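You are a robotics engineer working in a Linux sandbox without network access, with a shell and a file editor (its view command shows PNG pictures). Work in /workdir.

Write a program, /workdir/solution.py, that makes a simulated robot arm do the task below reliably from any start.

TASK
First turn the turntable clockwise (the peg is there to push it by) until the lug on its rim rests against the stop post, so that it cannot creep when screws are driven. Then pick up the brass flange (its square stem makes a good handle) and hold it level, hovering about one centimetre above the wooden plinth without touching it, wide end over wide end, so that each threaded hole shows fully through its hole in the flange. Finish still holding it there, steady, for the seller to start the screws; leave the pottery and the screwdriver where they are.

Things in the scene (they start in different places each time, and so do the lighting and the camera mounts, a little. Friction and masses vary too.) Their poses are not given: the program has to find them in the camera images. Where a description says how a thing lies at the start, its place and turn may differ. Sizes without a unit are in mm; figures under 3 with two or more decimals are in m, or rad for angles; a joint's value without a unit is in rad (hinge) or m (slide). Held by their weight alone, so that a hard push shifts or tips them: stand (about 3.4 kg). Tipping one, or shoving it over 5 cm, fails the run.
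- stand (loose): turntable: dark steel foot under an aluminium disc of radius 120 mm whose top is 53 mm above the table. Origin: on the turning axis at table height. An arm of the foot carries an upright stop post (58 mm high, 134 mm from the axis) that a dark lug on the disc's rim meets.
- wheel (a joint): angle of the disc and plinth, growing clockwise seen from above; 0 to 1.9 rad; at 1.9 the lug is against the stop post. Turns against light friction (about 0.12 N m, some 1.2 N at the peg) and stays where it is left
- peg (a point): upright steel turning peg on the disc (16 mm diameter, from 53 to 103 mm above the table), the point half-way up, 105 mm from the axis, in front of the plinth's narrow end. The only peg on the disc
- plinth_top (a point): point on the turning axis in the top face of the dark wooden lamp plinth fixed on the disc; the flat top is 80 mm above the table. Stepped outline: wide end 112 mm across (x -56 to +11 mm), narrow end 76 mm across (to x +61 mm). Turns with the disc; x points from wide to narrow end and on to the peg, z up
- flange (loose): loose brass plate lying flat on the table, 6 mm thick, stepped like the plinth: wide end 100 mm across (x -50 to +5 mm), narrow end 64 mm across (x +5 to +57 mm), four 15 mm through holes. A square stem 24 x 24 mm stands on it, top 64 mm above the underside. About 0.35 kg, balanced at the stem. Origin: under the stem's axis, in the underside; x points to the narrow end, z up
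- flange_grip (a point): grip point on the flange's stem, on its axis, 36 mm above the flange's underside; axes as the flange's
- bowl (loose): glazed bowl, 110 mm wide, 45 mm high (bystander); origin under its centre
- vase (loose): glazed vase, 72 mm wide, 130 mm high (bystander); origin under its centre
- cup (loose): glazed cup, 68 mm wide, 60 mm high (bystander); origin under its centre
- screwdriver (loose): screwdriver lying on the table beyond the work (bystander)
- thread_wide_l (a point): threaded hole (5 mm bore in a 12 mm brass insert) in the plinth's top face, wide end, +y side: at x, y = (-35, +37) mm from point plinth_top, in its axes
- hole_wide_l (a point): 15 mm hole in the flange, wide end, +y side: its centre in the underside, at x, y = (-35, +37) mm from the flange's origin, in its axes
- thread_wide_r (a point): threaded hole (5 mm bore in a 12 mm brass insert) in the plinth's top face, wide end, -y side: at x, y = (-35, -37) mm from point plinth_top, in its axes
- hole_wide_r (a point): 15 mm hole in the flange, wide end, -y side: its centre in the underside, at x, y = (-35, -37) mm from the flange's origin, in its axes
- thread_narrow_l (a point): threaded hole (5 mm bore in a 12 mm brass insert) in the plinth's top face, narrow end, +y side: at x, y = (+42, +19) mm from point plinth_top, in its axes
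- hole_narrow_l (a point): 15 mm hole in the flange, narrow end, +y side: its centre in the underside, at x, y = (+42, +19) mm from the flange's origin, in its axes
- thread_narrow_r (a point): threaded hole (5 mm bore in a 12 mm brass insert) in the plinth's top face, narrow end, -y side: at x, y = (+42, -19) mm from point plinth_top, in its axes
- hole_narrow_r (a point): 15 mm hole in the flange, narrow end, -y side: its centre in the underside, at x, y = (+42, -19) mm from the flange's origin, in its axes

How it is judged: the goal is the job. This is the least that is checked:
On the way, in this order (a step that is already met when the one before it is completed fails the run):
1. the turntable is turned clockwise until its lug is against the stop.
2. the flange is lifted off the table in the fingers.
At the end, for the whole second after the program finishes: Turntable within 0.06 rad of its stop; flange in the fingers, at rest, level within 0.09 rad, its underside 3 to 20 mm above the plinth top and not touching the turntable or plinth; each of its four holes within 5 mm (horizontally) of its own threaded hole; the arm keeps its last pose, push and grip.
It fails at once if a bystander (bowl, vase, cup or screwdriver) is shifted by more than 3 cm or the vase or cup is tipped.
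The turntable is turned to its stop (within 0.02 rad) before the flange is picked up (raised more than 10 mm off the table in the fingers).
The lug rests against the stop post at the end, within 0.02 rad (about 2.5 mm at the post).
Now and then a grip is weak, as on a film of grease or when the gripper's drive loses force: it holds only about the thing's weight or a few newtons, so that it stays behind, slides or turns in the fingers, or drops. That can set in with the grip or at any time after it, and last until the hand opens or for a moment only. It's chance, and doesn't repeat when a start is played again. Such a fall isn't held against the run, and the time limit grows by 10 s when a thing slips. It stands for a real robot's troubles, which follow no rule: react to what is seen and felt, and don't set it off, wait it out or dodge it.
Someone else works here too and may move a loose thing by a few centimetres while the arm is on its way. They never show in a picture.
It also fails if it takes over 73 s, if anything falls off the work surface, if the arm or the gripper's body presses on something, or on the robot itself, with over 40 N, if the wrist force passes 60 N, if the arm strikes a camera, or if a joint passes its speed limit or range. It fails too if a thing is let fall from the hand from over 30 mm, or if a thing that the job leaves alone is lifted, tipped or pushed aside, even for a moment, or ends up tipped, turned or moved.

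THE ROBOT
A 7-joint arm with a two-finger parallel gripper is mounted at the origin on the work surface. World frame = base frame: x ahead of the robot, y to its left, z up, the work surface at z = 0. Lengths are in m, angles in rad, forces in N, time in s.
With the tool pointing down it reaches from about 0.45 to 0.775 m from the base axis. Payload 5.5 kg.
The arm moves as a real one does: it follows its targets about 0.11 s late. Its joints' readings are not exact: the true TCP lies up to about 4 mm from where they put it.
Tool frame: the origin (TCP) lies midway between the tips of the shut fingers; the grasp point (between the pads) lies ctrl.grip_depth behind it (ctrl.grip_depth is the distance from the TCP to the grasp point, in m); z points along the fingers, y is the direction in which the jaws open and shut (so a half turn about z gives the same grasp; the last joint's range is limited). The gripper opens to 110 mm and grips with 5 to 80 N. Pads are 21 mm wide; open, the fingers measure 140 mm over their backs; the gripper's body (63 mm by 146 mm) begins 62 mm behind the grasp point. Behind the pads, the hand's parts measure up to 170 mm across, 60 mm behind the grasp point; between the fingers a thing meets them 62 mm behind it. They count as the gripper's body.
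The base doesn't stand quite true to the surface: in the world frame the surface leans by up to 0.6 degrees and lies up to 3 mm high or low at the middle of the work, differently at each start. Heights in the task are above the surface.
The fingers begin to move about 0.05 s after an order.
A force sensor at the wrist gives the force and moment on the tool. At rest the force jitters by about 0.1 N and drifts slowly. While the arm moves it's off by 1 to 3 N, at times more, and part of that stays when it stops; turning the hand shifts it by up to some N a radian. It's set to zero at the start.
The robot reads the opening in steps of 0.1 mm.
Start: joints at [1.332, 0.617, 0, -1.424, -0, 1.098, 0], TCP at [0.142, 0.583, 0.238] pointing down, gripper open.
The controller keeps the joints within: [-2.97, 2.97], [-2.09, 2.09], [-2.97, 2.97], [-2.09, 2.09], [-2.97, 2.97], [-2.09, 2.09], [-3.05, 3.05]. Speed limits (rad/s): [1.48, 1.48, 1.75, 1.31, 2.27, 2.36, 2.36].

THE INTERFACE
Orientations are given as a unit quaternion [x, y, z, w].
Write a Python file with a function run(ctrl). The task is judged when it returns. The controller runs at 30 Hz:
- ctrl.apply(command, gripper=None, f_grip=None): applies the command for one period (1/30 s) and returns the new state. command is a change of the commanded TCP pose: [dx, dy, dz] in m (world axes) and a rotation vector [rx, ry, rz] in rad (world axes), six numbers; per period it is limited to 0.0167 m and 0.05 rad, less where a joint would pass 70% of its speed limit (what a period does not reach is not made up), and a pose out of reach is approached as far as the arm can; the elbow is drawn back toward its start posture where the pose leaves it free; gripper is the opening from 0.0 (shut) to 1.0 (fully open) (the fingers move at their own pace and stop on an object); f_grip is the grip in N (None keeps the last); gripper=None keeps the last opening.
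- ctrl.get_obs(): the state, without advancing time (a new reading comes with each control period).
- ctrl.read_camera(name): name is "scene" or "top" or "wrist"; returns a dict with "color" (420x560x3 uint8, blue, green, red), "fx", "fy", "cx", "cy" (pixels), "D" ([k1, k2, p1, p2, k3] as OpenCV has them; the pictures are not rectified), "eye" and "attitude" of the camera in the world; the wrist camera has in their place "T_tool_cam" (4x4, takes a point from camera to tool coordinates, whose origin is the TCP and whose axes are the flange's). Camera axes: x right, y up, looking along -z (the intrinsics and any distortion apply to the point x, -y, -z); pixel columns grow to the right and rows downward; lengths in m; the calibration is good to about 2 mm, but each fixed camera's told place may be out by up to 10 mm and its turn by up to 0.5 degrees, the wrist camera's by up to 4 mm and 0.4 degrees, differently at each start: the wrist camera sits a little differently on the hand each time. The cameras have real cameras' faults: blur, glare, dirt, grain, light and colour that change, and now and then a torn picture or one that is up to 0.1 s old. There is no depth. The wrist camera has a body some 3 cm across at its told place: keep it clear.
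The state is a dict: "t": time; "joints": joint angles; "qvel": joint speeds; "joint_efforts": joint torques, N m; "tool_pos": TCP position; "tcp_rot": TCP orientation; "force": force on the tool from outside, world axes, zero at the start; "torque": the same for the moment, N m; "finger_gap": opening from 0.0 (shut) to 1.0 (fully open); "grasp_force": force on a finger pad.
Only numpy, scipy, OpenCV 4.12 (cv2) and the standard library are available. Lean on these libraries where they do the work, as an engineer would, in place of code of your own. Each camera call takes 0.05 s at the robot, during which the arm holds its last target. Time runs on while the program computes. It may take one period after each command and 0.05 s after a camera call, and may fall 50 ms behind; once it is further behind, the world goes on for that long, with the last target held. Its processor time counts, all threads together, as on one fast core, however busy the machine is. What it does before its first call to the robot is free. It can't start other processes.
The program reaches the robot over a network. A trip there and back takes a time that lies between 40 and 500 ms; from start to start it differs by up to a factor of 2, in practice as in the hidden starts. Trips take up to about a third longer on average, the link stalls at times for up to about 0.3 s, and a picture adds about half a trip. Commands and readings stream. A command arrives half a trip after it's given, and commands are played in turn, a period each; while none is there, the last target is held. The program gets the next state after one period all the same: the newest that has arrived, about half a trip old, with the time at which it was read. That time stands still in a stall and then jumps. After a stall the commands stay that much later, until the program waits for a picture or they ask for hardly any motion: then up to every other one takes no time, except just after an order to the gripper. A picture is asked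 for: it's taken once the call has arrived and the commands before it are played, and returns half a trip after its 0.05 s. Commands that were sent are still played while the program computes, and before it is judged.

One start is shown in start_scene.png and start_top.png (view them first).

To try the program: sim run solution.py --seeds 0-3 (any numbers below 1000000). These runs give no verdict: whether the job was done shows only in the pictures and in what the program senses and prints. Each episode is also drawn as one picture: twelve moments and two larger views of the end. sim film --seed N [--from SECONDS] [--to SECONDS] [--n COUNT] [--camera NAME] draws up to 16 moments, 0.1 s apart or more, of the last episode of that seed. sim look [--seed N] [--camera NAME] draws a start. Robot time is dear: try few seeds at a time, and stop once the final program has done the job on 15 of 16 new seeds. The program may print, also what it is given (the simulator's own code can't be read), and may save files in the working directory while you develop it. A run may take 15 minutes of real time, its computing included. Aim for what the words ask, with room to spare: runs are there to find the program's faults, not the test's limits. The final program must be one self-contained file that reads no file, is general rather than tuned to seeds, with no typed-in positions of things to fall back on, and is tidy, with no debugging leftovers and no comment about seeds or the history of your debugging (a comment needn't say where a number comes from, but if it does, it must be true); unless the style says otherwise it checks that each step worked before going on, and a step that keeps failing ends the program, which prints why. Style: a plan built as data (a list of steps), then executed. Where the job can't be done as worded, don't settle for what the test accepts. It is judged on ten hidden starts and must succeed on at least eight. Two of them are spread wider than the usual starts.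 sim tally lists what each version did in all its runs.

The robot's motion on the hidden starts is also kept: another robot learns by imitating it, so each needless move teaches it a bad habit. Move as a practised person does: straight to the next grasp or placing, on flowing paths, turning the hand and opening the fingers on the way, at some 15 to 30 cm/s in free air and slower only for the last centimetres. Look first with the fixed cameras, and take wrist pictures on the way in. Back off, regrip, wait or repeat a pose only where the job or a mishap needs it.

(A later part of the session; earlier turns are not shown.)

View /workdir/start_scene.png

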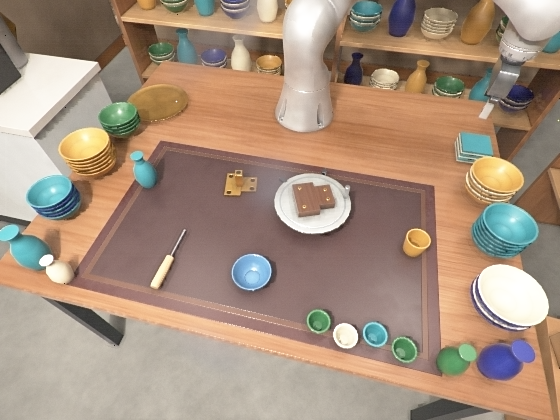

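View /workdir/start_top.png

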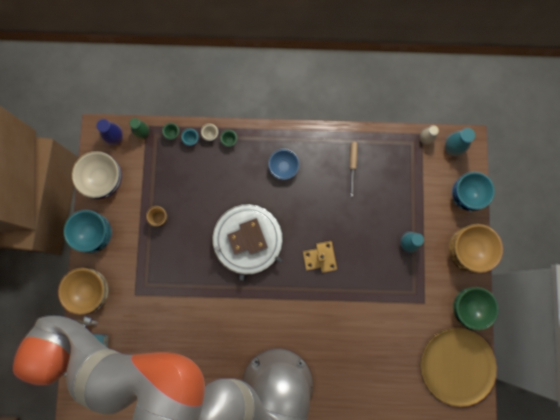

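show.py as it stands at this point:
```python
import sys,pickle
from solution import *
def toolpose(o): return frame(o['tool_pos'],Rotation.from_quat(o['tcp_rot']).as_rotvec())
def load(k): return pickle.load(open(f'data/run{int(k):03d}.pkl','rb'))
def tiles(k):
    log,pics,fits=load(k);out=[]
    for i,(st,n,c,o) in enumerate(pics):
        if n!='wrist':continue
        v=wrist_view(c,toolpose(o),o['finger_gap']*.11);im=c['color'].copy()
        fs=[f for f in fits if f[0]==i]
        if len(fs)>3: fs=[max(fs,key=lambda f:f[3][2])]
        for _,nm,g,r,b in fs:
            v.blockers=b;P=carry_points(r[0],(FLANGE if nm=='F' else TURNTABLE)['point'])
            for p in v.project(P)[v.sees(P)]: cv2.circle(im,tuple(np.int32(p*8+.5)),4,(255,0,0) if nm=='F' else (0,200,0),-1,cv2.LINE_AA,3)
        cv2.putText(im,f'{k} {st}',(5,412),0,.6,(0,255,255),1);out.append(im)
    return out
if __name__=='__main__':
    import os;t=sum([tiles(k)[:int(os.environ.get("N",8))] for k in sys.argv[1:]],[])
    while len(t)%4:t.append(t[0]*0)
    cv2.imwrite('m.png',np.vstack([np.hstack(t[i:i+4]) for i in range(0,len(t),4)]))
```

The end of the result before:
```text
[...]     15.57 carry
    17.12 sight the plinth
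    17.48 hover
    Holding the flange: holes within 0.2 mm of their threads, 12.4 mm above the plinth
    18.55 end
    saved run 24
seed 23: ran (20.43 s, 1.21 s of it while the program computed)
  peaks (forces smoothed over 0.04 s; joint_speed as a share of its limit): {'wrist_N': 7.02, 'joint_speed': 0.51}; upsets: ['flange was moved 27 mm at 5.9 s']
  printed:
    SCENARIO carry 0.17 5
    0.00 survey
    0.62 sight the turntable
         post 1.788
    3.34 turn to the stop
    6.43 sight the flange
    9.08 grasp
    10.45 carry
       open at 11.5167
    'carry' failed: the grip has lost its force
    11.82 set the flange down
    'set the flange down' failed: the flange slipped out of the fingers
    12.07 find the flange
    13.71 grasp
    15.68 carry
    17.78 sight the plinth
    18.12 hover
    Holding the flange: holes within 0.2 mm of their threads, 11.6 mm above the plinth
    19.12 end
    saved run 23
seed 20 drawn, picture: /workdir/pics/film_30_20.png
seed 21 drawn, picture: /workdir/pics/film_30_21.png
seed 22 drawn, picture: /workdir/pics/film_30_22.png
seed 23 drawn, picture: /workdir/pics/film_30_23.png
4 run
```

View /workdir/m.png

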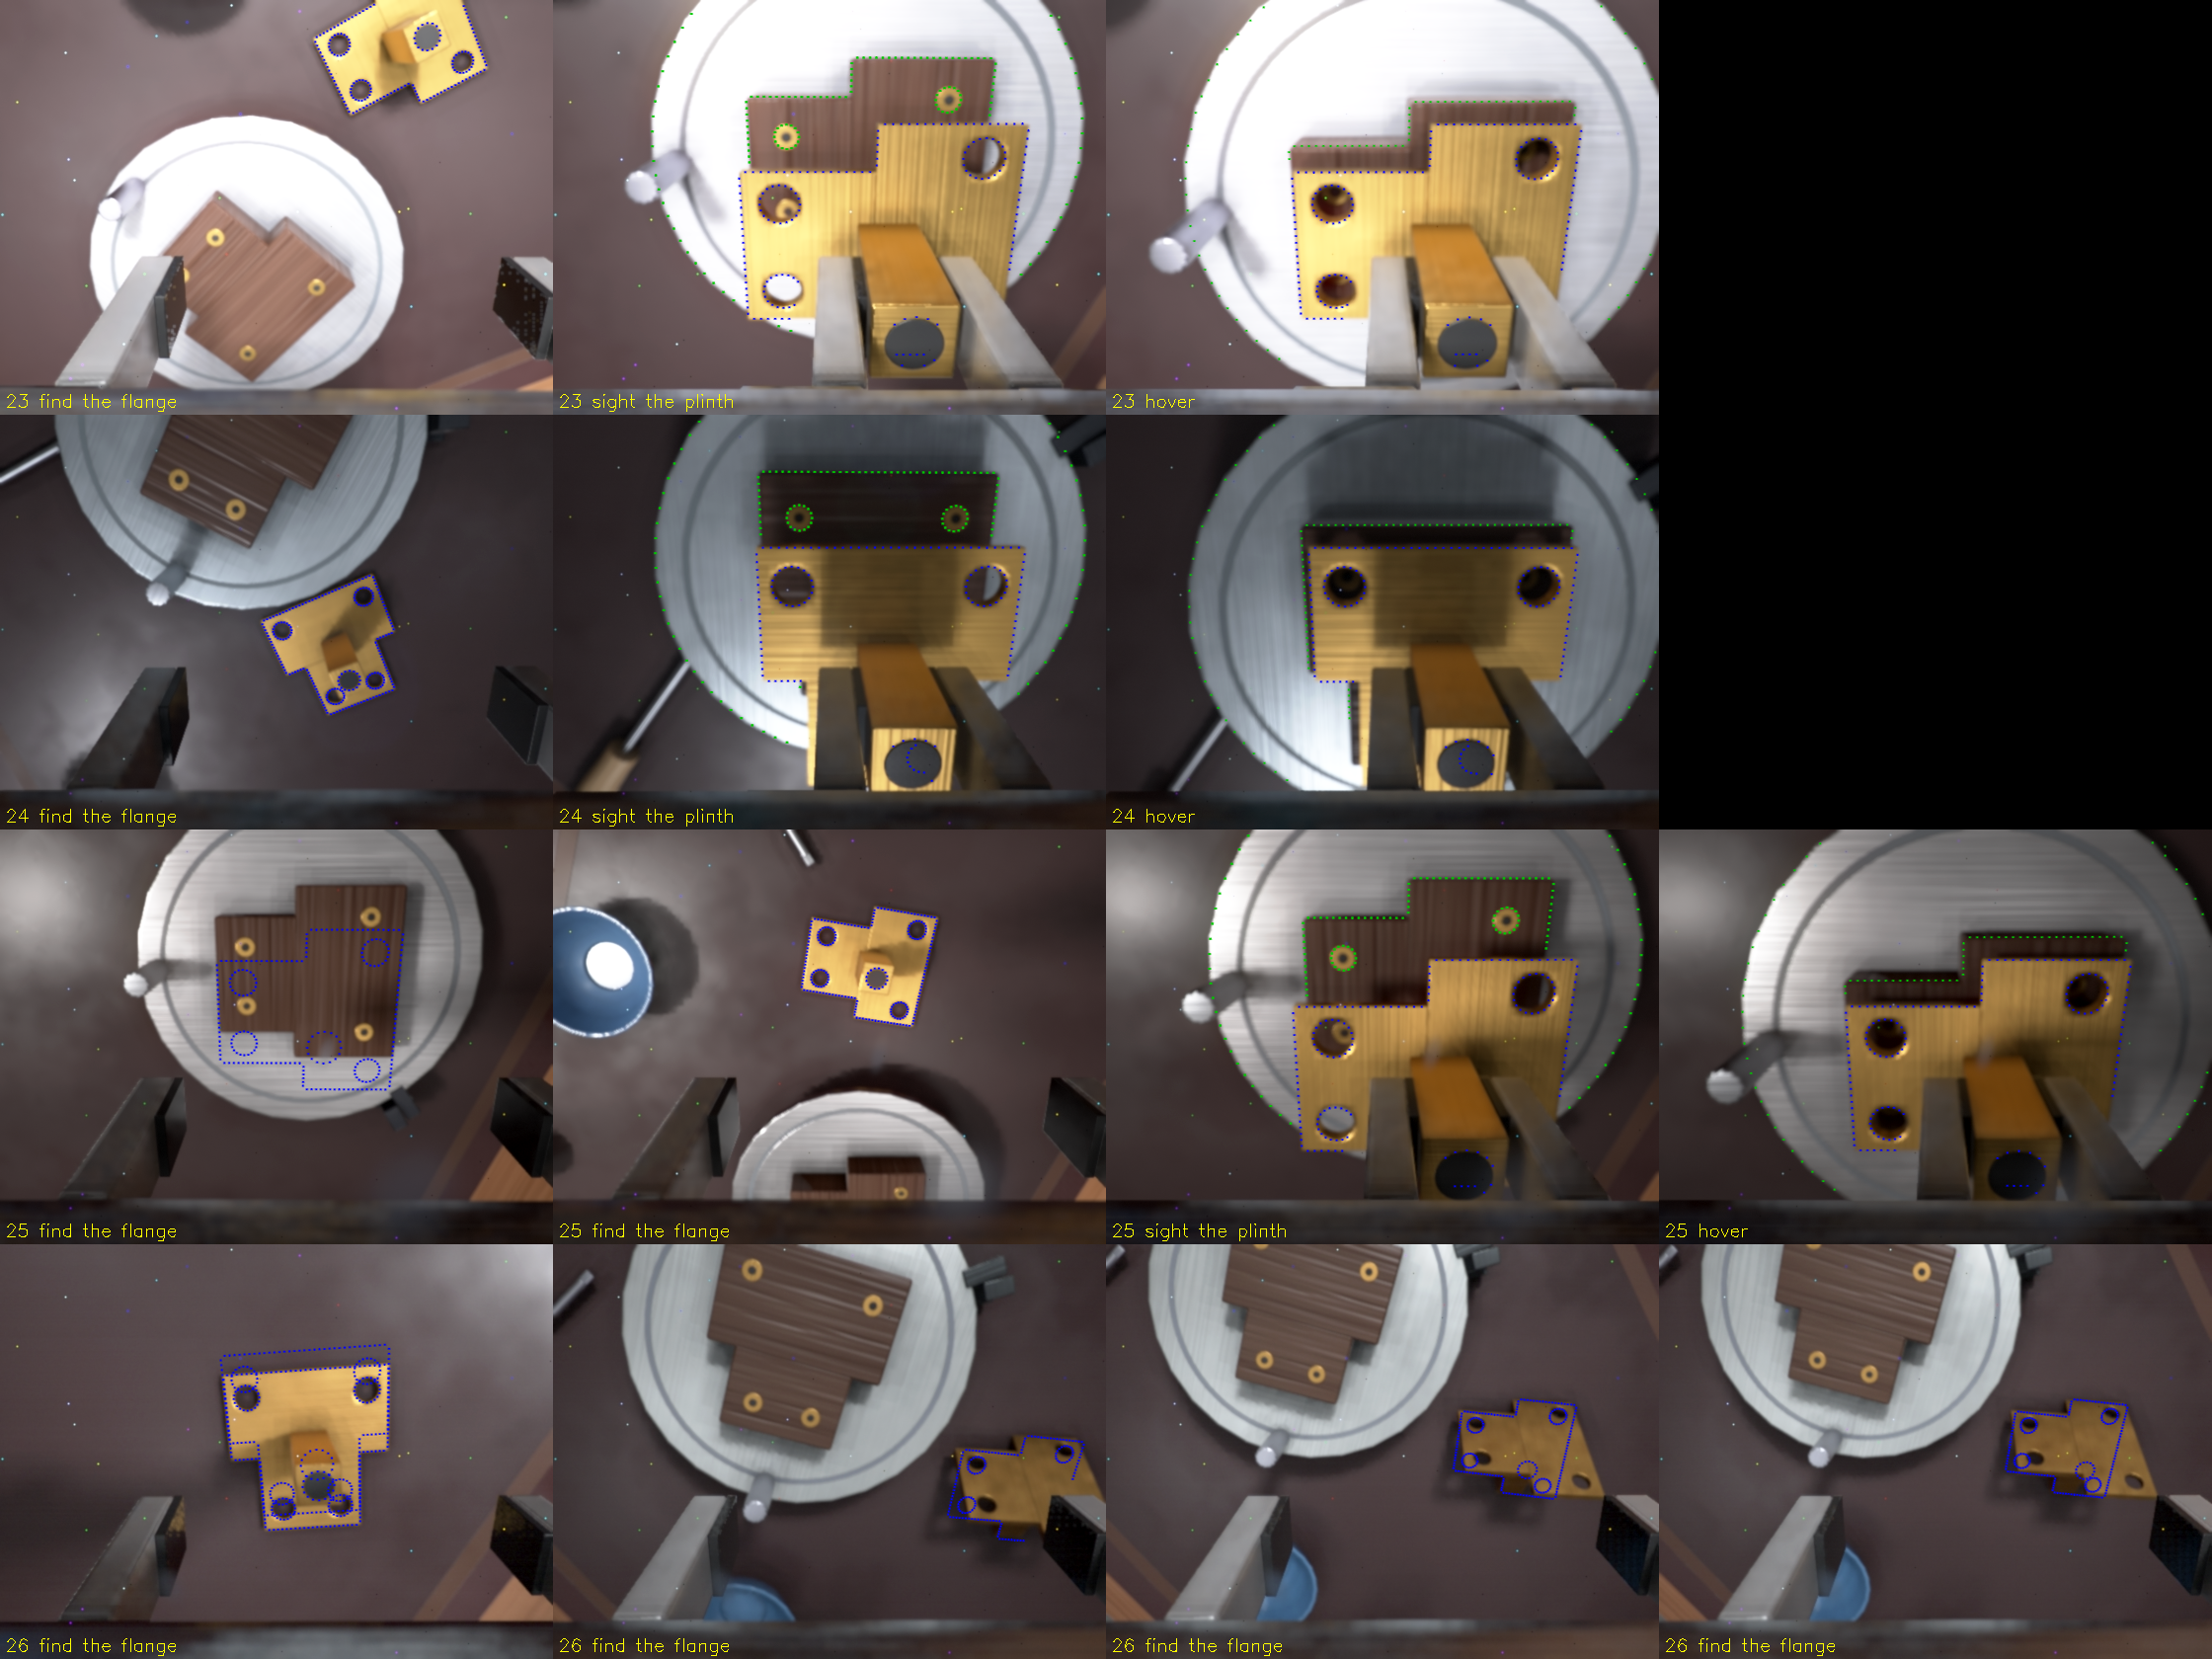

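```bash
cd /workdir; python3 -c "
from show import *
log,pics,fits=load(26)
for st,cmd,g,o in log:
  if 9.9<o['t']<10.85: print(st,o['t'],(o['tool_pos'][2]*1e3).round(1),o['force'].round(1),round(o['grasp_force'],1),round(o['finger_gap']*110,1))
for k in list(range(11,27)):
  log,pics,fits=load(k);z={}
  for i,nm,g,r,b in fits:
    if nm=='F' and pics[i][0] in('sight the plinth','hover') and r[1]>.6: z[pics[i][0]]=round((np.linalg.inv(toolpose(pics[i][3]))@r[0])[2,3]*1e3,1),round(r[1],2)
  print(k,[tuple(map(float,v)) for v in z.values()],'min grip %.1f'%min([o['grasp_force'] for st,_,_,o in log if st in('hover','carry')]), [round(float(r[1]),2) for i,nm,g,r,b in fits if nm=='T' and pics[i][0]=='hover'])
"
```

```bash
cd /workdir; cat solution.py
```

```text
grasp 9.9083 27.8 [ 0.5 -0.7  0.1] 0.0 60.0
grasp 9.9417 27.7 [ 0.4 -0.6  0.3] 0.0 57.0
grasp 9.9667 27.6 [ 0.4 -0.5  0.4] 0.0 51.0
grasp 10.0083 27.6 [ 0.5 -0.7  0.4] 0.0 37.2
grasp 10.0417 27.6 [ 3.1 -0.5  1.1] 4.2 24.7
grasp 10.075 27.6 [-0.1 -1.   0.4] 20.0 23.8
carry 10.1083 27.6 [ 0.  -0.9  0.8] 20.0 23.8
carry 10.1417 27.6 [-0.  -0.9  1.1] 20.0 23.8
carry 10.175 27.6 [-0.1 -0.9  1. ] 20.0 23.8
carry 10.2083 27.6 [ 0.2 -0.8  0.5] 20.0 23.8
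carry 10.2417 27.6 [ 0.9 -0.6  1. ] 20.0 23.8
carry 10.2667 27.7 [ 1.  -0.6 -1.4] 20.0 23.8
carry 10.3083 28.1 [ 0.8 -0.9 -2.4] 20.0 23.8
carry 10.3417 28.8 [ 0.9 -1.  -2.6] 20.0 23.8
carry 10.3667 29.7 [ 1.  -1.4 -2.4] 20.0 23.8
carry 10.4083 32.2 [ 0.5 -1.9 -2.8] 20.0 23.8
carry 10.4417 35.3 [ 0.8 -0.3 -2.9] 20.0 23.8
carry 10.475 39.5 [ 0.7 -1.5 -4. ] 20.0 23.8
carry 10.5083 44.9 [ 1.  -1.9 -4.1] 20.0 23.8
carry 10.5417 51.3 [ 0.7 -1.  -4.3] 20.0 23.7
carry 10.5667 56.6 [ 1.2  0.3 -2.2] 20.0 23.7
carry 10.6083 66.3 [-1.4  1.7 -0.2] 0.4 21.2
set the flange down 10.6333 72.4 [-1.9  1.4 -0.5] 0.0 12.5
set the flange down 10.675 82.4 [-0.6  2.2 -0.6] 0.0 5.2
set the flange down 10.7 88.2 [0.1 1.8 0.7] 0.0 3.1
set the flange down 10.7417 96.2 [ 1.9 -4.7  6.5] 0.0 1.3
11 [(24.9, 0.88), (25.0, 0.89)] min grip 22.0 [0.88]
12 [(23.4, 0.82), (23.1, 0.88)] min grip 22.0 [0.84]
13 [(23.8, 0.82), (23.9, 0.83)] min grip 22.0 [0.93]
14 [(24.8, 0.84), (24.7, 0.85)] min grip 22.0 [0.71]
15 [(25.0, 0.83), (25.0, 0.78)] min grip 22.0 [0.93]
16 [(24.6, 0.96), (24.7, 0.9)] min grip 22.0 [0.9]
17 [(25.8, 0.83), (25.5, 0.88)] min grip 21.9 [0.89]
18 [(24.6, 0.92), (24.2, 0.83)] min grip 22.0 [0.76]
19 [(24.2, 0.96), (23.6, 0.98)] min grip 0.0 [0.95]
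20 [(24.4, 0.89), (24.6, 0.91)] min grip 21.9 [0.76]
21 [(23.8, 0.93), (23.7, 0.89)] min grip 0.0 [0.88]
22 [(24.2, 0.91), (23.9, 0.93)] min grip 0.0 [0.9]
23 [(23.7, 0.87), (23.9, 0.9)] min grip 0.0 [0.81]
24 [(25.7, 0.92), (25.2, 0.89)] min grip 0.0 [0.93]
25 [(25.7, 0.79), (25.8, 0.9)] min grip 0.0 [0.81]
26 [] min grip 0.0 []
```

```text
"""Turn the turntable to its stop, then hold the flange over the plinth, holes over threads.

The fixed cameras give first guesses; edge models fitted to wrist pictures give the poses that are
acted on. The job is the list PLAN at the end of the file, which run() works through.
"""
from collections import Counter, namedtuple

import cv2
import numpy as np
from scipy.spatial.transform import Rotation

cv2.setNumThreads(1)

# ---------------------------------------------------------------- shapes (m, rad)
MM = 1e-3
DISC_RADIUS, DISC_TOP, PLINTH_TOP = 0.120, 0.053, 0.080
PEG_ORBIT, PEG_RADIUS, PEG_TOP = 0.105, 0.008, 0.103
POST_ORBIT, POST_TOP, POST_HALF = 0.134, 0.058, (0.010, 0.006)
LUG_ANGLE = 2.2             # from the peg, counter-clockwise, as seen in wrist pictures
LUG_TO_POST = 0.095         # between their middles when they touch
FULL_TURN = 1.9
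PLATE, STEM_HALF, STEM_TOP, GRIP_HEIGHT = 0.006, 0.012, 0.064, 0.036
HOLES = MM * np.array([[-35, 37, 0], [-35, -37, 0], [42, 19, 0], [42, -19, 0]])
FLANGE_BOXES = MM * np.array([[[-50, -50, 0], [5, 50, 6]],
                              [[5, -32, 0], [57, 32, 6]],
                              [[-12, -12, 6], [12, 12, 64]]])
UP = np.array([0.0, 0.0, 1.0])


def wrap(angle):
    return (angle + np.pi) % (2 * np.pi) - np.pi


def heading(angle):
    """Horizontal unit vector(s) at the given angle(s) from x."""
    return np.stack([np.cos(angle), np.sin(angle), np.zeros_like(angle)], -1)


def frame(position=(0, 0, 0), rotvec=(0, 0, 0)):
    pose = np.eye(4)
    pose[:3, :3] = Rotation.from_rotvec(rotvec).as_matrix()
    pose[:3, 3] = position
    return pose


def carry_points(pose, points):
    return points @ pose[:3, :3].T + pose[:3, 3]


def yaw_of(pose):
    return np.arctan2(pose[1, 0], pose[0, 0])


def tilt_of(pose):
    return np.arccos(np.clip(pose[2, 2], -1, 1))


# ---------------------------------------------------------------- edge models
# One row per edge sample. `normal` points out of the face; `bright` and `yellow` tell whether the
# face is more (+1) or less (-1) so than its surroundings; `wall` is the drop below the edge.
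EDGE = np.dtype([("point", float, 3), ("normal", float, 3), ("bright", float),
                 ("yellow", float), ("wall", float)])


def edges(points, normals, bright, yellow, wall):
    rows = np.zeros(len(points), EDGE)
    rows["point"], rows["normal"] = points, normals
    rows["bright"], rows["yellow"], rows["wall"] = bright, yellow, wall
    return rows


def ring(centre, radius, count, outward=1, **look):
    spokes = heading(np.arange(count) * 2 * np.pi / count)
    return edges(centre + radius * spokes, outward * spokes, **look)


def stepped_outline(back, step, front, wide, narrow, z, **look):
    """Edge samples of a stepped plate, sizes in mm."""
    half = [(back, -wide / 2), (step, -wide / 2), (step, -narrow / 2), (front, -narrow / 2)]
    corners = MM * np.array([(x, y, z) for x, y in half] + [(x, -y, z) for x, y in half[::-1]])
    sides = []
    for a, b in zip(corners, np.roll(corners, -1, 0)):
        length = np.linalg.norm(b - a)
        along = (b - a) / length
        stations = np.linspace(2.5 * MM, length - 2.5 * MM, int(length / (3 * MM)))
        sides.append(edges(a + stations[:, None] * along, np.cross(along, UP), **look))
    return np.concatenate(sides)


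# The plinth's and the disc's edges are rounded and the holes chamfered, so they show a little
# lower, or wider, than their nominal sizes.
TURNTABLE = np.concatenate(
    [stepped_outline(-56, 11, 61, 112, 76, -1.5, bright=-1, yellow=1, wall=PLINTH_TOP - DISC_TOP),
     ring((DISC_TOP - PLINTH_TOP - MM) * UP, DISC_RADIUS - 0.5 * MM, 90, bright=1, yellow=0, wall=0.005)]
    + [ring(hole, 6 * MM, 16, bright=1, yellow=1, wall=0) for hole in HOLES])
FLANGE = np.concatenate(
    [stepped_outline(-50, 5, 57, 100, 64, 6, bright=1, yellow=1, wall=PLATE),
     ring(STEM_TOP * UP, 8 * MM, 16, outward=-1, bright=1, yellow=1, wall=0)]       # the stem's dark cap
    + [ring(hole + PLATE * UP, 7.8 * MM, 20, outward=-1, bright=1, yellow=1, wall=PLATE) for hole in HOLES])

# pose: 4x4; quality: share of the edges in view that were found; found: how many those are
Fit = namedtuple("Fit", "pose quality found")


# ---------------------------------------------------------------- vision
class View:
    """One picture with its camera pose and the boxes known to block the view."""

    def __init__(self, shot, camera, blockers=(), rows=None):
        self.camera, self.blockers = camera, list(blockers)
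        self.focal = np.array([shot["fx"], shot["fy"]])
        self.centre = np.array([shot["cx"], shot["cy"]])
        image = cv2.medianBlur(shot["color"], 3)
        if np.any(shot["D"]):
            matrix = np.array([[shot["fx"], 0, shot["cx"]], [0, shot["fy"], shot["cy"]], [0, 0, 1]])
            image = cv2.undistort(image, matrix, np.asarray(shot["D"], float))
        self.size = np.array([image.shape[1], rows or image.shape[0]])
        mix = np.float32([[0, 0.5, 0.5], [-2, 1, 1], [0, -2, 2]])       # bright, yellow, red
        self.image = cv2.GaussianBlur(cv2.transform(np.float32(image), mix), (0, 0), 0.8)

    def project(self, points):
        local = (points - self.camera[:3, 3]) @ self.camera[:3, :3]
        return self.centre + self.focal * local[..., :2] * (1, -1) / np.maximum(-local[..., 2:], 1e-3)

    def sample(self, pixels):
        return cv2.remap(self.image, np.float32(pixels), None, cv2.INTER_LINEAR,
                         borderMode=cv2.BORDER_REPLICATE)

    def sees(self, points, blockers=()):
        pixels = self.project(points)
        seen = np.all((pixels > 3) & (pixels < self.size - 4), -1)
        for pose, low, high in [*self.blockers, *blockers]:
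            inverse = np.linalg.inv(pose)
            eye = carry_points(inverse, self.camera[:3, 3])
            ray = carry_points(inverse, points) - eye + 1e-12
            near, far = (low - eye) / ray, (high - eye) / ray
            enter = np.minimum(near, far).max(-1)
            seen &= (enter > np.maximum(near, far).min(-1)) | (enter > 0.999)
        return seen

    def search(self, model, base, reach, yaws, cell):
        """Best match of a model slid by +-reach and turned by `yaws` in the plane of `base`.

        Returns (score, pose); the score compares edge directions, whatever the contrast."""
        size = np.abs(np.linalg.norm(model["point"][:, :2], axis=1)).max()
        half = int(size / cell) + 2
        span = (np.broadcast_to(reach, 2) / cell).astype(int)
        x, y = np.meshgrid(*[np.arange(-n - half, n + half + 1) * cell for n in span])
        kinds, kind = np.unique(np.column_stack([model["point"][:, 2].round(4), model["bright"], model["yellow"]]),
                                axis=0, return_inverse=True)
        fields = []
        for z, bright, yellow in kinds:
            grid = carry_points(base, np.dstack([x, y, np.full_like(x, z)]))
            patch = cv2.GaussianBlur(self.sample(self.project(grid)) @ np.float32([bright, yellow, 0]), (0, 0), 0.8)
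            slope = np.dstack([cv2.Sobel(patch, -1, 1, 0), cv2.Sobel(patch, -1, 0, 1)]) / 8
            seen = cv2.erode(np.uint8(self.sees(grid)), None)
            fields.append(slope * (seen / np.sqrt((slope ** 2).sum(-1) + 6 ** 2))[..., None])
        field = np.float32(np.dstack(fields))
        best = (-np.inf, base)
        for yaw in yaws:
            turn = frame(rotvec=yaw * UP)
            column, row = np.rint(carry_points(turn, model["point"])[:, :2] / cell).astype(int).T + half
            template = np.zeros((2 * half + 1, 2 * half + 1, len(kinds), 2), np.float32)
            np.add.at(template, (row, column, kind.ravel()), -carry_points(turn, model["normal"])[:, :2])
            match = cv2.matchTemplate(field, template.reshape(2 * half + 1, 2 * half + 1, -1), cv2.TM_CCORR)
            _, score, _, place = cv2.minMaxLoc(match)
            if score / len(model) > best[0]:
                best = (score / len(model), base @ frame([*(place - span) * cell, 0], yaw * UP))
        return best

    def fit(self, model, guess, spread, widths=(8, 5, 3, 3)):
        """Draw a model onto the picture's edges, starting from `guess`.

        `spread` is the trust in the guess: x, y, z and three turns, in the guess's axes.
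        A seventh unknown takes up the blooming of bright faces."""
        state, prior = np.zeros(7), np.diag(1 / np.append(spread, 0.5) ** 2)
        pose = guess
        for width in widths:
            own = [(pose, *(FLANGE_BOXES[2] + [[-MM, -MM, 0], [MM, MM, -MM]]))] if model is FLANGE else []
            points = carry_points(pose, model["point"])
            pixels = self.project(points)
            along = self.project(carry_points(pose, model["point"] + MM * np.cross(UP, model["normal"]))) - pixels
            across = along[:, ::-1] * (1, -1) / np.linalg.norm(along, axis=1)[:, None]
            outward = self.project(carry_points(pose, model["point"] + MM * model["normal"])) - pixels
            across *= np.sign((across * outward).sum(1))[:, None]
            foot = self.project(carry_points(pose, model["point"] - model["wall"][:, None] * UP))
            wall = np.maximum(((foot - pixels) * across).sum(1), 0)     # its width in the picture
            usable = self.sees(points, own) & (wall < 3)                # a wall may look dark or bright
            if usable.sum() < 12:
                return Fit(pose, 0.0, 0)
            part, pixels, across = model[usable], pixels[usable], across[usable]
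            offset, strength = self._find_edges(part, pixels, across, width)
            target = pixels + (offset - 0.4 * wall[usable])[:, None] * across

            def residual(x):
                moved = self.project(carry_points(guess @ frame(x[:3], x[3:6]), part["point"]))
                return ((moved - target) * across).sum(1) + x[6] * part["bright"]

            error = residual(state)
            jacobian = np.stack([(residual(state + d) - error) / 1e-5 for d in 1e-5 * np.eye(7)], 1)
            step = np.zeros(7)
            for scale in np.geomspace(width / 2, max(width / 6, 0.6), 5):
                weight = np.clip(strength / 6, 0, 1) / (1 + ((error + jacobian @ step) / scale) ** 2) ** 2
                normal = jacobian.T * weight
                step = -np.linalg.solve(normal @ jacobian + prior, normal @ error + prior @ state)
            state = state + step
            pose = guess @ frame(state[:3], state[3:6])
        found = (np.abs(residual(state)) < 1.2) & (strength > 2.5)
        return Fit(pose, found.mean(), int(found.sum()))

    def _find_edges(self, model, pixels, across, width):
        """Offset (pixels) and strength of the best edge of the right sense across each sample."""
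        steps = np.arange(-width - 2, width + 3)
        profile = self.sample(pixels[:, None] + steps[:, None] * across[:, None])
        fall = (profile[:, :-2] - profile[:, 2:]) / 2
        response = np.hypot(np.maximum(fall[..., 0] * model["bright"][:, None], 0),
                            np.maximum(fall[..., 1] * model["yellow"][:, None], 0))
        inner = response[:, 1:-1]
        peaks = (inner >= response[:, :-2]) & (inner >= response[:, 2:])
        index = (peaks * inner * np.exp(-0.5 * (steps[2:-2] / width) ** 2)).argmax(1)
        rows = np.arange(len(pixels))
        before, peak, after = (response[rows, index + k] for k in range(3))
        shift = np.clip(0.5 * (after - before) / np.maximum(2 * peak - before - after, 1e-6), -0.5, 0.5)
        return index - width + shift, peak * peaks[rows, index]

    def find_post(self, turntable):
        """How far the disc has yet to turn, from where the stop post stands; None if unclear."""
        turns = np.arange(-0.02, FULL_TURN + 0.05, 0.004)
        radial = heading(yaw_of(turntable) + LUG_ANGLE - LUG_TO_POST - turns)
        tangent = np.cross(UP, radial)
        top = turntable[:3, 3] + POST_ORBIT * radial + (POST_TOP - PLINTH_TOP) * UP
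        stations = np.linspace(-0.8, 0.8, 9)[:, None]
        sides = []
        for out, along, depth, length in ((radial, tangent, *POST_HALF), (tangent, radial, *POST_HALF[::-1])):
            for sign in (1, -1):
                line = (top + sign * depth * out)[:, None] + stations * length * along[:, None]
                step = 1.0 * MM * out[:, None]
                change = self.sample(self.project(line + step)) - self.sample(self.project(line - step))
                sides.append(np.linalg.norm(np.median(change, 1) * (1, 0.75, 0.75), axis=1))
        score = np.sqrt(sides).mean(0) * self.sees(top)
        best = score.argmax()
        return turns[best] if score[best] > 1.5 * np.median(score[score > 0]) else None


def fixed_view(shot):
    return View(shot, frame(shot["eye"], Rotation.from_quat(shot["attitude"]).as_rotvec()))


def wrist_view(shot, tool, gap):
    fingers = [(tool, np.array([-0.014, min(a, b), -0.075]), np.array([0.014, max(a, b), 0.003]))
               for a, b in np.outer([1, -1], [gap / 2 - 0.004, gap / 2 + 0.019])]
    return View(shot, tool @ shot["T_tool_cam"], fingers, rows=375)     # the hand fills the rest


def levelled(pose):
    return frame(pose[:3, 3], yaw_of(pose) * UP)


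def is_good(fit):
    return fit.quality > 0.55 and fit.found >= 40


def best_of(fits):
    return max(fits, key=lambda fit: fit.found * fit.quality)


LYING = (0.01, 0.01, 0.004, 0.004, 0.004, 0.1)      # trust in the guess for a thing that lies level
LOOSE = (0.01, 0.01, 0.02, 0.2, 0.2, 0.1)           # ... and for one that may lie or hang anyhow
ALL_YAWS = np.arange(-np.pi, np.pi, np.pi / 20)


def locate(view, model, guess, reach=0.07, turn=0.5):
    """Fit a model that is within `reach` and `turn` of the guess."""
    yaws = np.linspace(-turn, turn, 2 * int(turn / 0.1) + 1)
    _, pose = view.search(model, guess, reach, yaws, 3 * MM)
    return best_of(view.fit(model, start, LYING, (10, 6, 3, 3)) for start in (pose, guess))


def locate_anyhow(view, model, guesses, reach, yaws):
    """The best fit of a model that may be tilted, tried from each of several guesses."""
    matches = sorted((view.search(model, guess, reach, yaws, 4 * MM) for guess in guesses), key=lambda m: -m[0])
    return best_of(view.fit(model, pose, LOOSE, (14, 10, 8, 5, 3, 3)) for _, pose in matches[:8])


def survey_thing(view, model, height):
    """First guess of a level thing's pose within the arm's reach; None if the view doesn't show it."""
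    _, pose = view.search(model, frame([0.56, 0, height]), (0.24, 0.46), ALL_YAWS, 5 * MM)
    pose = view.fit(model, pose, (0.01, 0.01, 1e-4, 1e-4, 1e-4, 0.1), (3, 2, 2)).pose
    score, _ = view.search(model, pose, 0, [0], 3 * MM)
    return levelled(pose) if score > 0.55 else None


# ---------------------------------------------------------------- motion
# A hand pose is written as (x, y, z, azimuth, tilt x, tilt y): the azimuth is that of the
# camera's side of the hand, unwrapped, and the tilt leans the hand away from straight down.
PERIOD = 1 / 30
< truncated lines 297-590 >
...t, loads = arm.bump_guard(), load(), {}

        def resisted():
            loads[arm.state["t"]] = load() - at_rest            # by time: a stalled link repeats readings
            count, limit = (2, SLOW_STOP_LOAD) if near_stop() else (8, FAST_STOP_LOAD)
            return bumped() or min(list(loads.values())[-count:]) > limit

        if arm.move(legs, resisted):
            raise NotAtStop("the stop was not felt")
        if not near_stop():
            raise NotAtStop("the fingers met something where the stop was not expected")
        overrun = pushed_to(arm.tool[:3, 3]) - pushed_to(arm.hand[:3])
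        self.stop_yaw -= 0.7 * overrun                          # the foot has turned by most of it
        self.turntable = frame(self.turntable[:3, 3], self.stop_yaw * UP)
        self.disturbed = False

    def step_off(self):
        """Legs that take the fingers clear of the peg and plinth, or of the stem."""
        arm = self.arm
        clear = self.risen(CLEAR_HEIGHT)
        if arm.gap > STEM_HALF:
            return [Leg(clear)]
        back = arm.tool[:3, 0]
        return [Leg(shifted(arm.hand, 0.008 * back + 0.004 * UP), 0.1), Leg(shifted(clear, 0.012 * back))]

    # ---- picking up the flange
    def hand_for(self, flange, in_hand, near):
        """The hand that brings the held flange to a pose, the short way round if the last joint allows."""
        hand = hand_of(flange @ np.linalg.inv(in_hand), near[3])
        if abs(last_joint(hand)) > WRIST_RANGE + 0.1:
            hand[3] += 2 * np.pi * np.sign(last_joint(hand))
        return hand

    def choose_grasp(self):
        """Of the four grasps on the square stem, the one with least turning that keeps off the peg."""
        peg = carry_points(self.turntable, np.array([PEG_ORBIT, 0, PEG_TOP - PLINTH_TOP]))
        now = self.arm.hand

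        def cost(grasp):
            to_tool = np.linalg.inv(pose_of(grasp))
            hover = self.hand_for(self.turntable, to_tool @ self.flange, grasp)
            x, y, z = carry_points(to_tool, peg)
            crowded = abs(x) < 0.052 and abs(y) < 0.105 and z < -0.06
            twisted = max(abs(last_joint(grasp)), abs(last_joint(hover))) > WRIST_RANGE
            slanted = abs(to_tool[1, 2])            # on a tilted flange, keep the hand's wide side level
            return abs(grasp[3] - now[3]) + abs(hover[3] - grasp[3]) + 4 * slanted + 10 * crowded + 20 * twisted

        return min((hand_of(self.flange @ frame(rotvec=k * np.pi / 2 * UP) @ self.grip_to_tool, now[3])
                    for k in range(4)), key=cost)

    def measure_lying_flange(self, view):
        fit = locate(view, FLANGE, self.flange)
        return levelled(fit.pose) if is_good(fit) else None

    def sight_flange(self):
        arm = self.arm
        self.flange[2, 3] = self.table_z
        away = self.step_off()
        arm.move(away + flight(away[-1].goal, shifted(self.choose_grasp(), 0.095 * UP), GRASP_OPENING))
        self.flange = self.observe(self.measure_lying_flange, FlangeLost("the wrist camera doesn't show the flange"))

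    def stem_between_fingers(self):
        return abs(self.arm.gap - 2 * STEM_HALF) < 0.004

    def grip_is_firm(self):
        return self.stem_between_fingers() and self.arm.state["grasp_force"] > 0.5 * GRIP_FORCE

    def grasp(self):
        arm = self.arm
        if self.flange[2, 3] < self.table_z + 0.015 and tilt_of(self.flange) < 0.05:
            self.free_spot = self.flange
        grasp, axis = self.choose_grasp(), self.flange[:3, 2]
        legs = [Leg(shifted(grasp, 0.015 * axis), 0.16), Leg(grasp, 0.08)]
        offset = arm.hand[:3] - grasp[:3]
        if offset @ axis > 0.06:
            legs[:0] = [Leg(shifted(grasp, 0.06 * axis), 0.2)]
        elif np.linalg.norm(np.cross(offset, axis)) > 0.012 or np.abs(grasp - arm.hand)[3:].max() > 0.3:
            legs[:0] = [Leg(self.risen(self.flange[2, 3] - self.table_z + 0.085)), Leg(shifted(grasp, 0.06 * axis), 0.2)]
        elif offset @ axis < 0.02:
            del legs[0]
        if not arm.move(legs, arm.bump_guard()):
            raise FlangeLost("the hand bumped into something on its way down")
        arm.command(arm.hand, 0.0, GRIP_FORCE)
        if not arm.wait(self.grip_is_firm, 0.6):
            raise FlangeLost("the fingers didn't take hold of the stem")
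        self.in_hand = np.linalg.inv(pose_of(grasp)) @ self.flange

    # ---- holding it over the plinth
    def carry_legs(self, goal):
        """Up, then over to the goal, high enough to pass the peg by the time the turntable is reached."""
        hand = self.arm.hand
        rise = np.clip(goal[2] - hand[2], 0.01, 0.07) + 0.07 * np.sin(np.linalg.norm(goal[4:] - hand[4:]))
        lifted = shifted(hand, rise * UP)
        clear = lifted + (goal - lifted) * (1 - 0.21 / max(self.from_axis(hand), 0.21))
        clear[2] = max(goal[2], lifted[2])
        return [Leg(shifted(hand, 0.008 * UP), 0.12), Leg(lifted), Leg(clear)] + flight(clear, goal)

    def carry_to_view(self, offset, height):
        """Carry the flange to where the camera sees past it to the plinth."""
        arm = self.arm
        over = self.hand_for(self.turntable @ frame((height - PLINTH_TOP) * UP), self.in_hand, arm.hand)
        arm.move(self.carry_legs(shifted(over, offset * pose_of(over)[:3, 0])), lambda: not self.grip_is_firm())
        self.check_grip()

    def carry(self):
        self.carry_to_view(0.022, CLEAR_HEIGHT)

    def check_not_dropped(self):
        if not self.stem_between_fingers():
            self.flange = self.arm.tool @ self.in_hand
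            self.disturbed |= self.from_axis(self.arm.hand) < DISC_RADIUS + 0.06
            raise FlangeLost("the flange slipped out of the fingers")

    def check_grip(self):
        self.check_not_dropped()
        if not self.grip_is_firm():
            raise GripSlipped("the grip has lost its force")

    def measure_held_flange(self, view):
        """The flange's pose in the hand, wherever it has slid or swung to between the pads."""
        tool = self.arm.tool
        fit = view.fit(FLANGE, tool @ self.in_hand, (0.004, 0.004, 0.004, 0.005, 0.005, 0.02), (12, 6, 3, 3))
        if fit.quality < 0.6:
            guesses = [tool @ frame(slide * UP, (0, swing, 0)) @ self.in_hand
                       for slide in (-0.01, 0, 0.01, 0.02, 0.03) for swing in (-0.4, -0.2, 0, 0.2, 0.4)]
            fit = best_of([fit, locate_anyhow(view, FLANGE, guesses, 0.016, [0])])
        if not is_good(fit):
            return None
        return np.linalg.inv(tool) @ (fit.pose if tilt_of(fit.pose) > 0.03 else levelled(fit.pose))

    def measure_both(self, find_plinth, slide_limit):
        """Measure flange and plinth in the same picture, so that the camera's mounting cancels out."""
        def measure(view):
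            self.check_grip()
            held = self.measure_held_flange(view)
            if held is None:
                return None
            before, self.in_hand = self.in_hand, held
            if abs(held[2, 3] - before[2, 3]) > slide_limit or tilt_of(np.linalg.inv(before) @ held) > 0.06:
                raise GripSlipped("the flange has slid in the fingers")
            view.blockers += [(self.arm.tool @ held, low - 1.5 * MM, high + 1.5 * MM) for low, high in FLANGE_BOXES]
            return find_plinth(view)

        return self.observe(measure, PlinthLost("the wrist camera doesn't show the plinth where it should be"))

    def sight_plinth(self, reach=0.06):
        def find_plinth(view):
            fit = locate(view, TURNTABLE, self.turntable, reach, 0.4)
            return levelled(fit.pose) if is_good(fit) else None

        self.turntable = self.measure_both(find_plinth, 0.006)
        if not self.disturbed:
            self.stop_yaw = yaw_of(self.turntable)
        elif wrap(yaw_of(self.turntable) - self.stop_yaw) > 0.015:
            raise TurnedBack("the turntable has been knocked off its stop")

    def review_plinth(self):
        self.carry_to_view(0.05, SIGHT_HEIGHT)
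        self.sight_plinth(0.10)

    def confirm_plinth(self, view):
        """The hovering flange hides most of the plinth: the disc's rim tells whether it has stayed put."""
        fit = view.fit(TURNTABLE, self.turntable, (0.005, 0.005, 0.001, 0.002, 0.002, 0.002), (10, 6, 3, 3))
        stayed = fit.quality > 0.4 and fit.found >= 15 and self.from_axis(fit.pose[:3, 3]) < 0.003
        return self.turntable if stayed else None

    def hover(self):
        arm = self.arm
        hover = self.hand_for(self.turntable @ frame(HOVER * UP), self.in_hand, arm.hand)
        legs = [Leg(hover, 0.06)]
        if arm.hand[2] > hover[2] + 0.015:
            far = np.linalg.norm(arm.hand[:2] - hover[:2]) > 0.035      # then stay above the peg
            legs.insert(0, Leg(shifted(hover, (0.03 if far else 0.008) * UP), 0.15))
        if not arm.move(legs, arm.bump_guard(8.0)):
            arm.move([Leg(shifted(arm.hand, 0.015 * UP))])
        self.measure_both(self.confirm_plinth, 0.002)
        offsets = carry_points(np.linalg.inv(self.turntable) @ arm.tool @ self.in_hand, HOLES) - HOLES
        aside, above = np.linalg.norm(offsets[:, :2], axis=1).max(), offsets[:, 2].mean()
        report = f"holes within {aside / MM:.1f} mm of their threads, {above / MM:.1f} mm above the plinth"
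        if aside > 0.002 or abs(above - HOVER) > 0.004:
            raise OffTarget(report)
        print("Holding the flange:", report)

    # ---- after a slip
    def set_down(self, spot):
        arm = self.arm
        landed = self.hand_for(spot @ frame(0.001 * UP), self.in_hand, arm.hand)
        legs = [Leg(shifted(landed, 0.012 * UP), 0.2)] if arm.hand[2] > landed[2] + 0.012 else []
        if np.linalg.norm(landed[:2] - arm.hand[:2]) > 0.04:
            risen = self.risen(CLEAR_HEIGHT + self.in_hand[2, 3])
            legs = ([Leg(risen)] + flight(risen, shifted(landed, (risen[2] - landed[2]) * UP))
                    + [Leg(shifted(landed, 0.012 * UP), 0.2)])
        if legs:
            bumped = arm.bump_guard(8.0)
            arm.move(legs, lambda: bumped() or not self.stem_between_fingers())
        if self.stem_between_fingers():
            arm.command(arm.hand, grip=SOFT_GRIP)       # on touching down, the stem slides rather than jams
            arm.move([Leg(landed, 0.05)], arm.bump_guard(8.0))
        self.check_not_dropped()
        self.flange = spot.copy()
        self.disturbed |= spot is self.turntable
        arm.command(arm.hand, GRASP_OPENING)
        arm.wait(lambda: arm.gap > GRASP_OPENING - 0.005, 0.5)

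    def set_down_nearby(self):
        """Put the flange on the plinth or back on the table, whichever is nearer, for a fresh grip."""
        def measure(view):
            self.check_not_dropped()
            return self.measure_held_flange(view)

        self.in_hand = self.observe(measure, GripSlipped("the wrist camera doesn't show the flange in the fingers"))
        self.set_down(min(self.turntable, self.free_spot, key=lambda p: np.linalg.norm(p[:2, 3] - self.arm.hand[:2])))
        self.flange = self.observe(self.measure_lying_flange, FlangeLost("the flange is not where it was put"))

    def set_down_on_table(self):
        self.set_down(self.free_spot)

    def measure_fallen_flange(self, view):
        """The flange near its last place: on the table, on the turntable, or leaning on its edges."""
        near = self.from_axis(self.flange[:3, 3]) < 0.26
        floors = [0.0, PLINTH_TOP, DISC_TOP] if near else [0.0]
        x, y = self.flange[:2, 3]
        yaw = yaw_of(self.flange)
        level = [frame([x, y, self.table_z + z], yaw * UP) for z in floors]
        fit = best_of(locate(view, FLANGE, guess, 0.09, np.pi) for guess in level)
        if fit.quality > 0.8 and is_good(fit) and not near:
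            return levelled(fit.pose)
        fit = view.fit(FLANGE, fit.pose, LOOSE)
        if fit.quality < 0.8:
            leaning = [frame([x, y, self.table_z + z + 0.05 * np.sin(tilt)], tilt * heading(toward)) @ frame(rotvec=yaw * UP)
                       for z in floors for tilt in (0.3, 0.6) for toward in np.arange(8) * np.pi / 4]
            fit = best_of([fit, locate_anyhow(view, FLANGE, leaning, 0.09, np.linspace(-0.9, 0.9, 13))])
        if fit.quality < 0.65 or not is_good(fit):
            return None
        return fit.pose if tilt_of(fit.pose) > 0.05 else levelled(fit.pose)

    def find_flange(self):
        """Look for the flange below the hand, then from higher up where the fixed cameras see it."""
        arm = self.arm
        near = self.from_axis(arm.hand) < 0.22
        arm.move([Leg(self.risen(SIGHT_HEIGHT + 0.02 if near else CLEAR_HEIGHT), FAST, FULL_OPENING)])
        found = self.measure_fallen_flange(arm.look())
        if found is None:
            self.flange = (self.find_with_fixed_cameras([(FLANGE, 0.0)]) or [self.flange])[0]
            risen = self.risen(SIGHT_HEIGHT)
            overview = leaned_to_reach(hand_at([*self.flange[:2, 3], self.table_z + OVERVIEW_HEIGHT], arm.hand[3]))
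            arm.move([Leg(risen)] + flight(risen, overview))
            found = self.observe(self.measure_fallen_flange, FlangeLost("no camera shows the flange lying stem up"))
        self.flange = found
        arm.command(arm.hand, GRASP_OPENING)


# ---------------------------------------------------------------- the plan
Step = namedtuple("Step", "name action")
Remedy = namedtuple("Remedy", "steps resume")       # extra steps, then the plan from `resume` on

PLAN = [
    Step("survey", Job.survey),
    Step("sight the turntable", Job.sight_turntable),
    Step("turn to the stop", Job.turn_to_stop),
    Step("sight the flange", Job.sight_flange),
    Step("grasp", Job.grasp),
    Step("carry", Job.carry),
    Step("sight the plinth", Job.sight_plinth),
    Step("hover", Job.hover),
]
REVIEW_TURNTABLE = Step("look the turntable over", Job.review_turntable)
REMEDIES = {
    NothingSeen: Remedy([], "survey"),
    NotAtStop: Remedy([REVIEW_TURNTABLE], "turn to the stop"),
    FlangeLost: Remedy([Step("find the flange", Job.find_flange)], "grasp"),
    GripSlipped: Remedy([Step("set the flange down", Job.set_down_nearby)], "grasp"),
    PlinthLost: Remedy([Step("look the plinth over", Job.review_plinth)], "hover"),
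    OffTarget: Remedy([], "hover"),
    TurnedBack: Remedy([Step("put the flange back", Job.set_down_on_table), REVIEW_TURNTABLE], "turn to the stop"),
}
TRIES = 4


def run(ctrl):
    job, steps, failures = Job(ctrl), list(PLAN), Counter()
    while steps:
        step = steps.pop(0)
        try:
            step.action(job)
        except Mishap as mishap:
            failures[step.name] += 1
            if failures[step.name] == TRIES:
                print(f"Giving up: '{step.name}' failed {TRIES} times: {mishap}")
                return
            print(f"'{step.name}' failed: {mishap}")
            remedy = REMEDIES[type(mishap)]
            steps = remedy.steps + PLAN[[planned.name for planned in PLAN].index(remedy.resume):]
```

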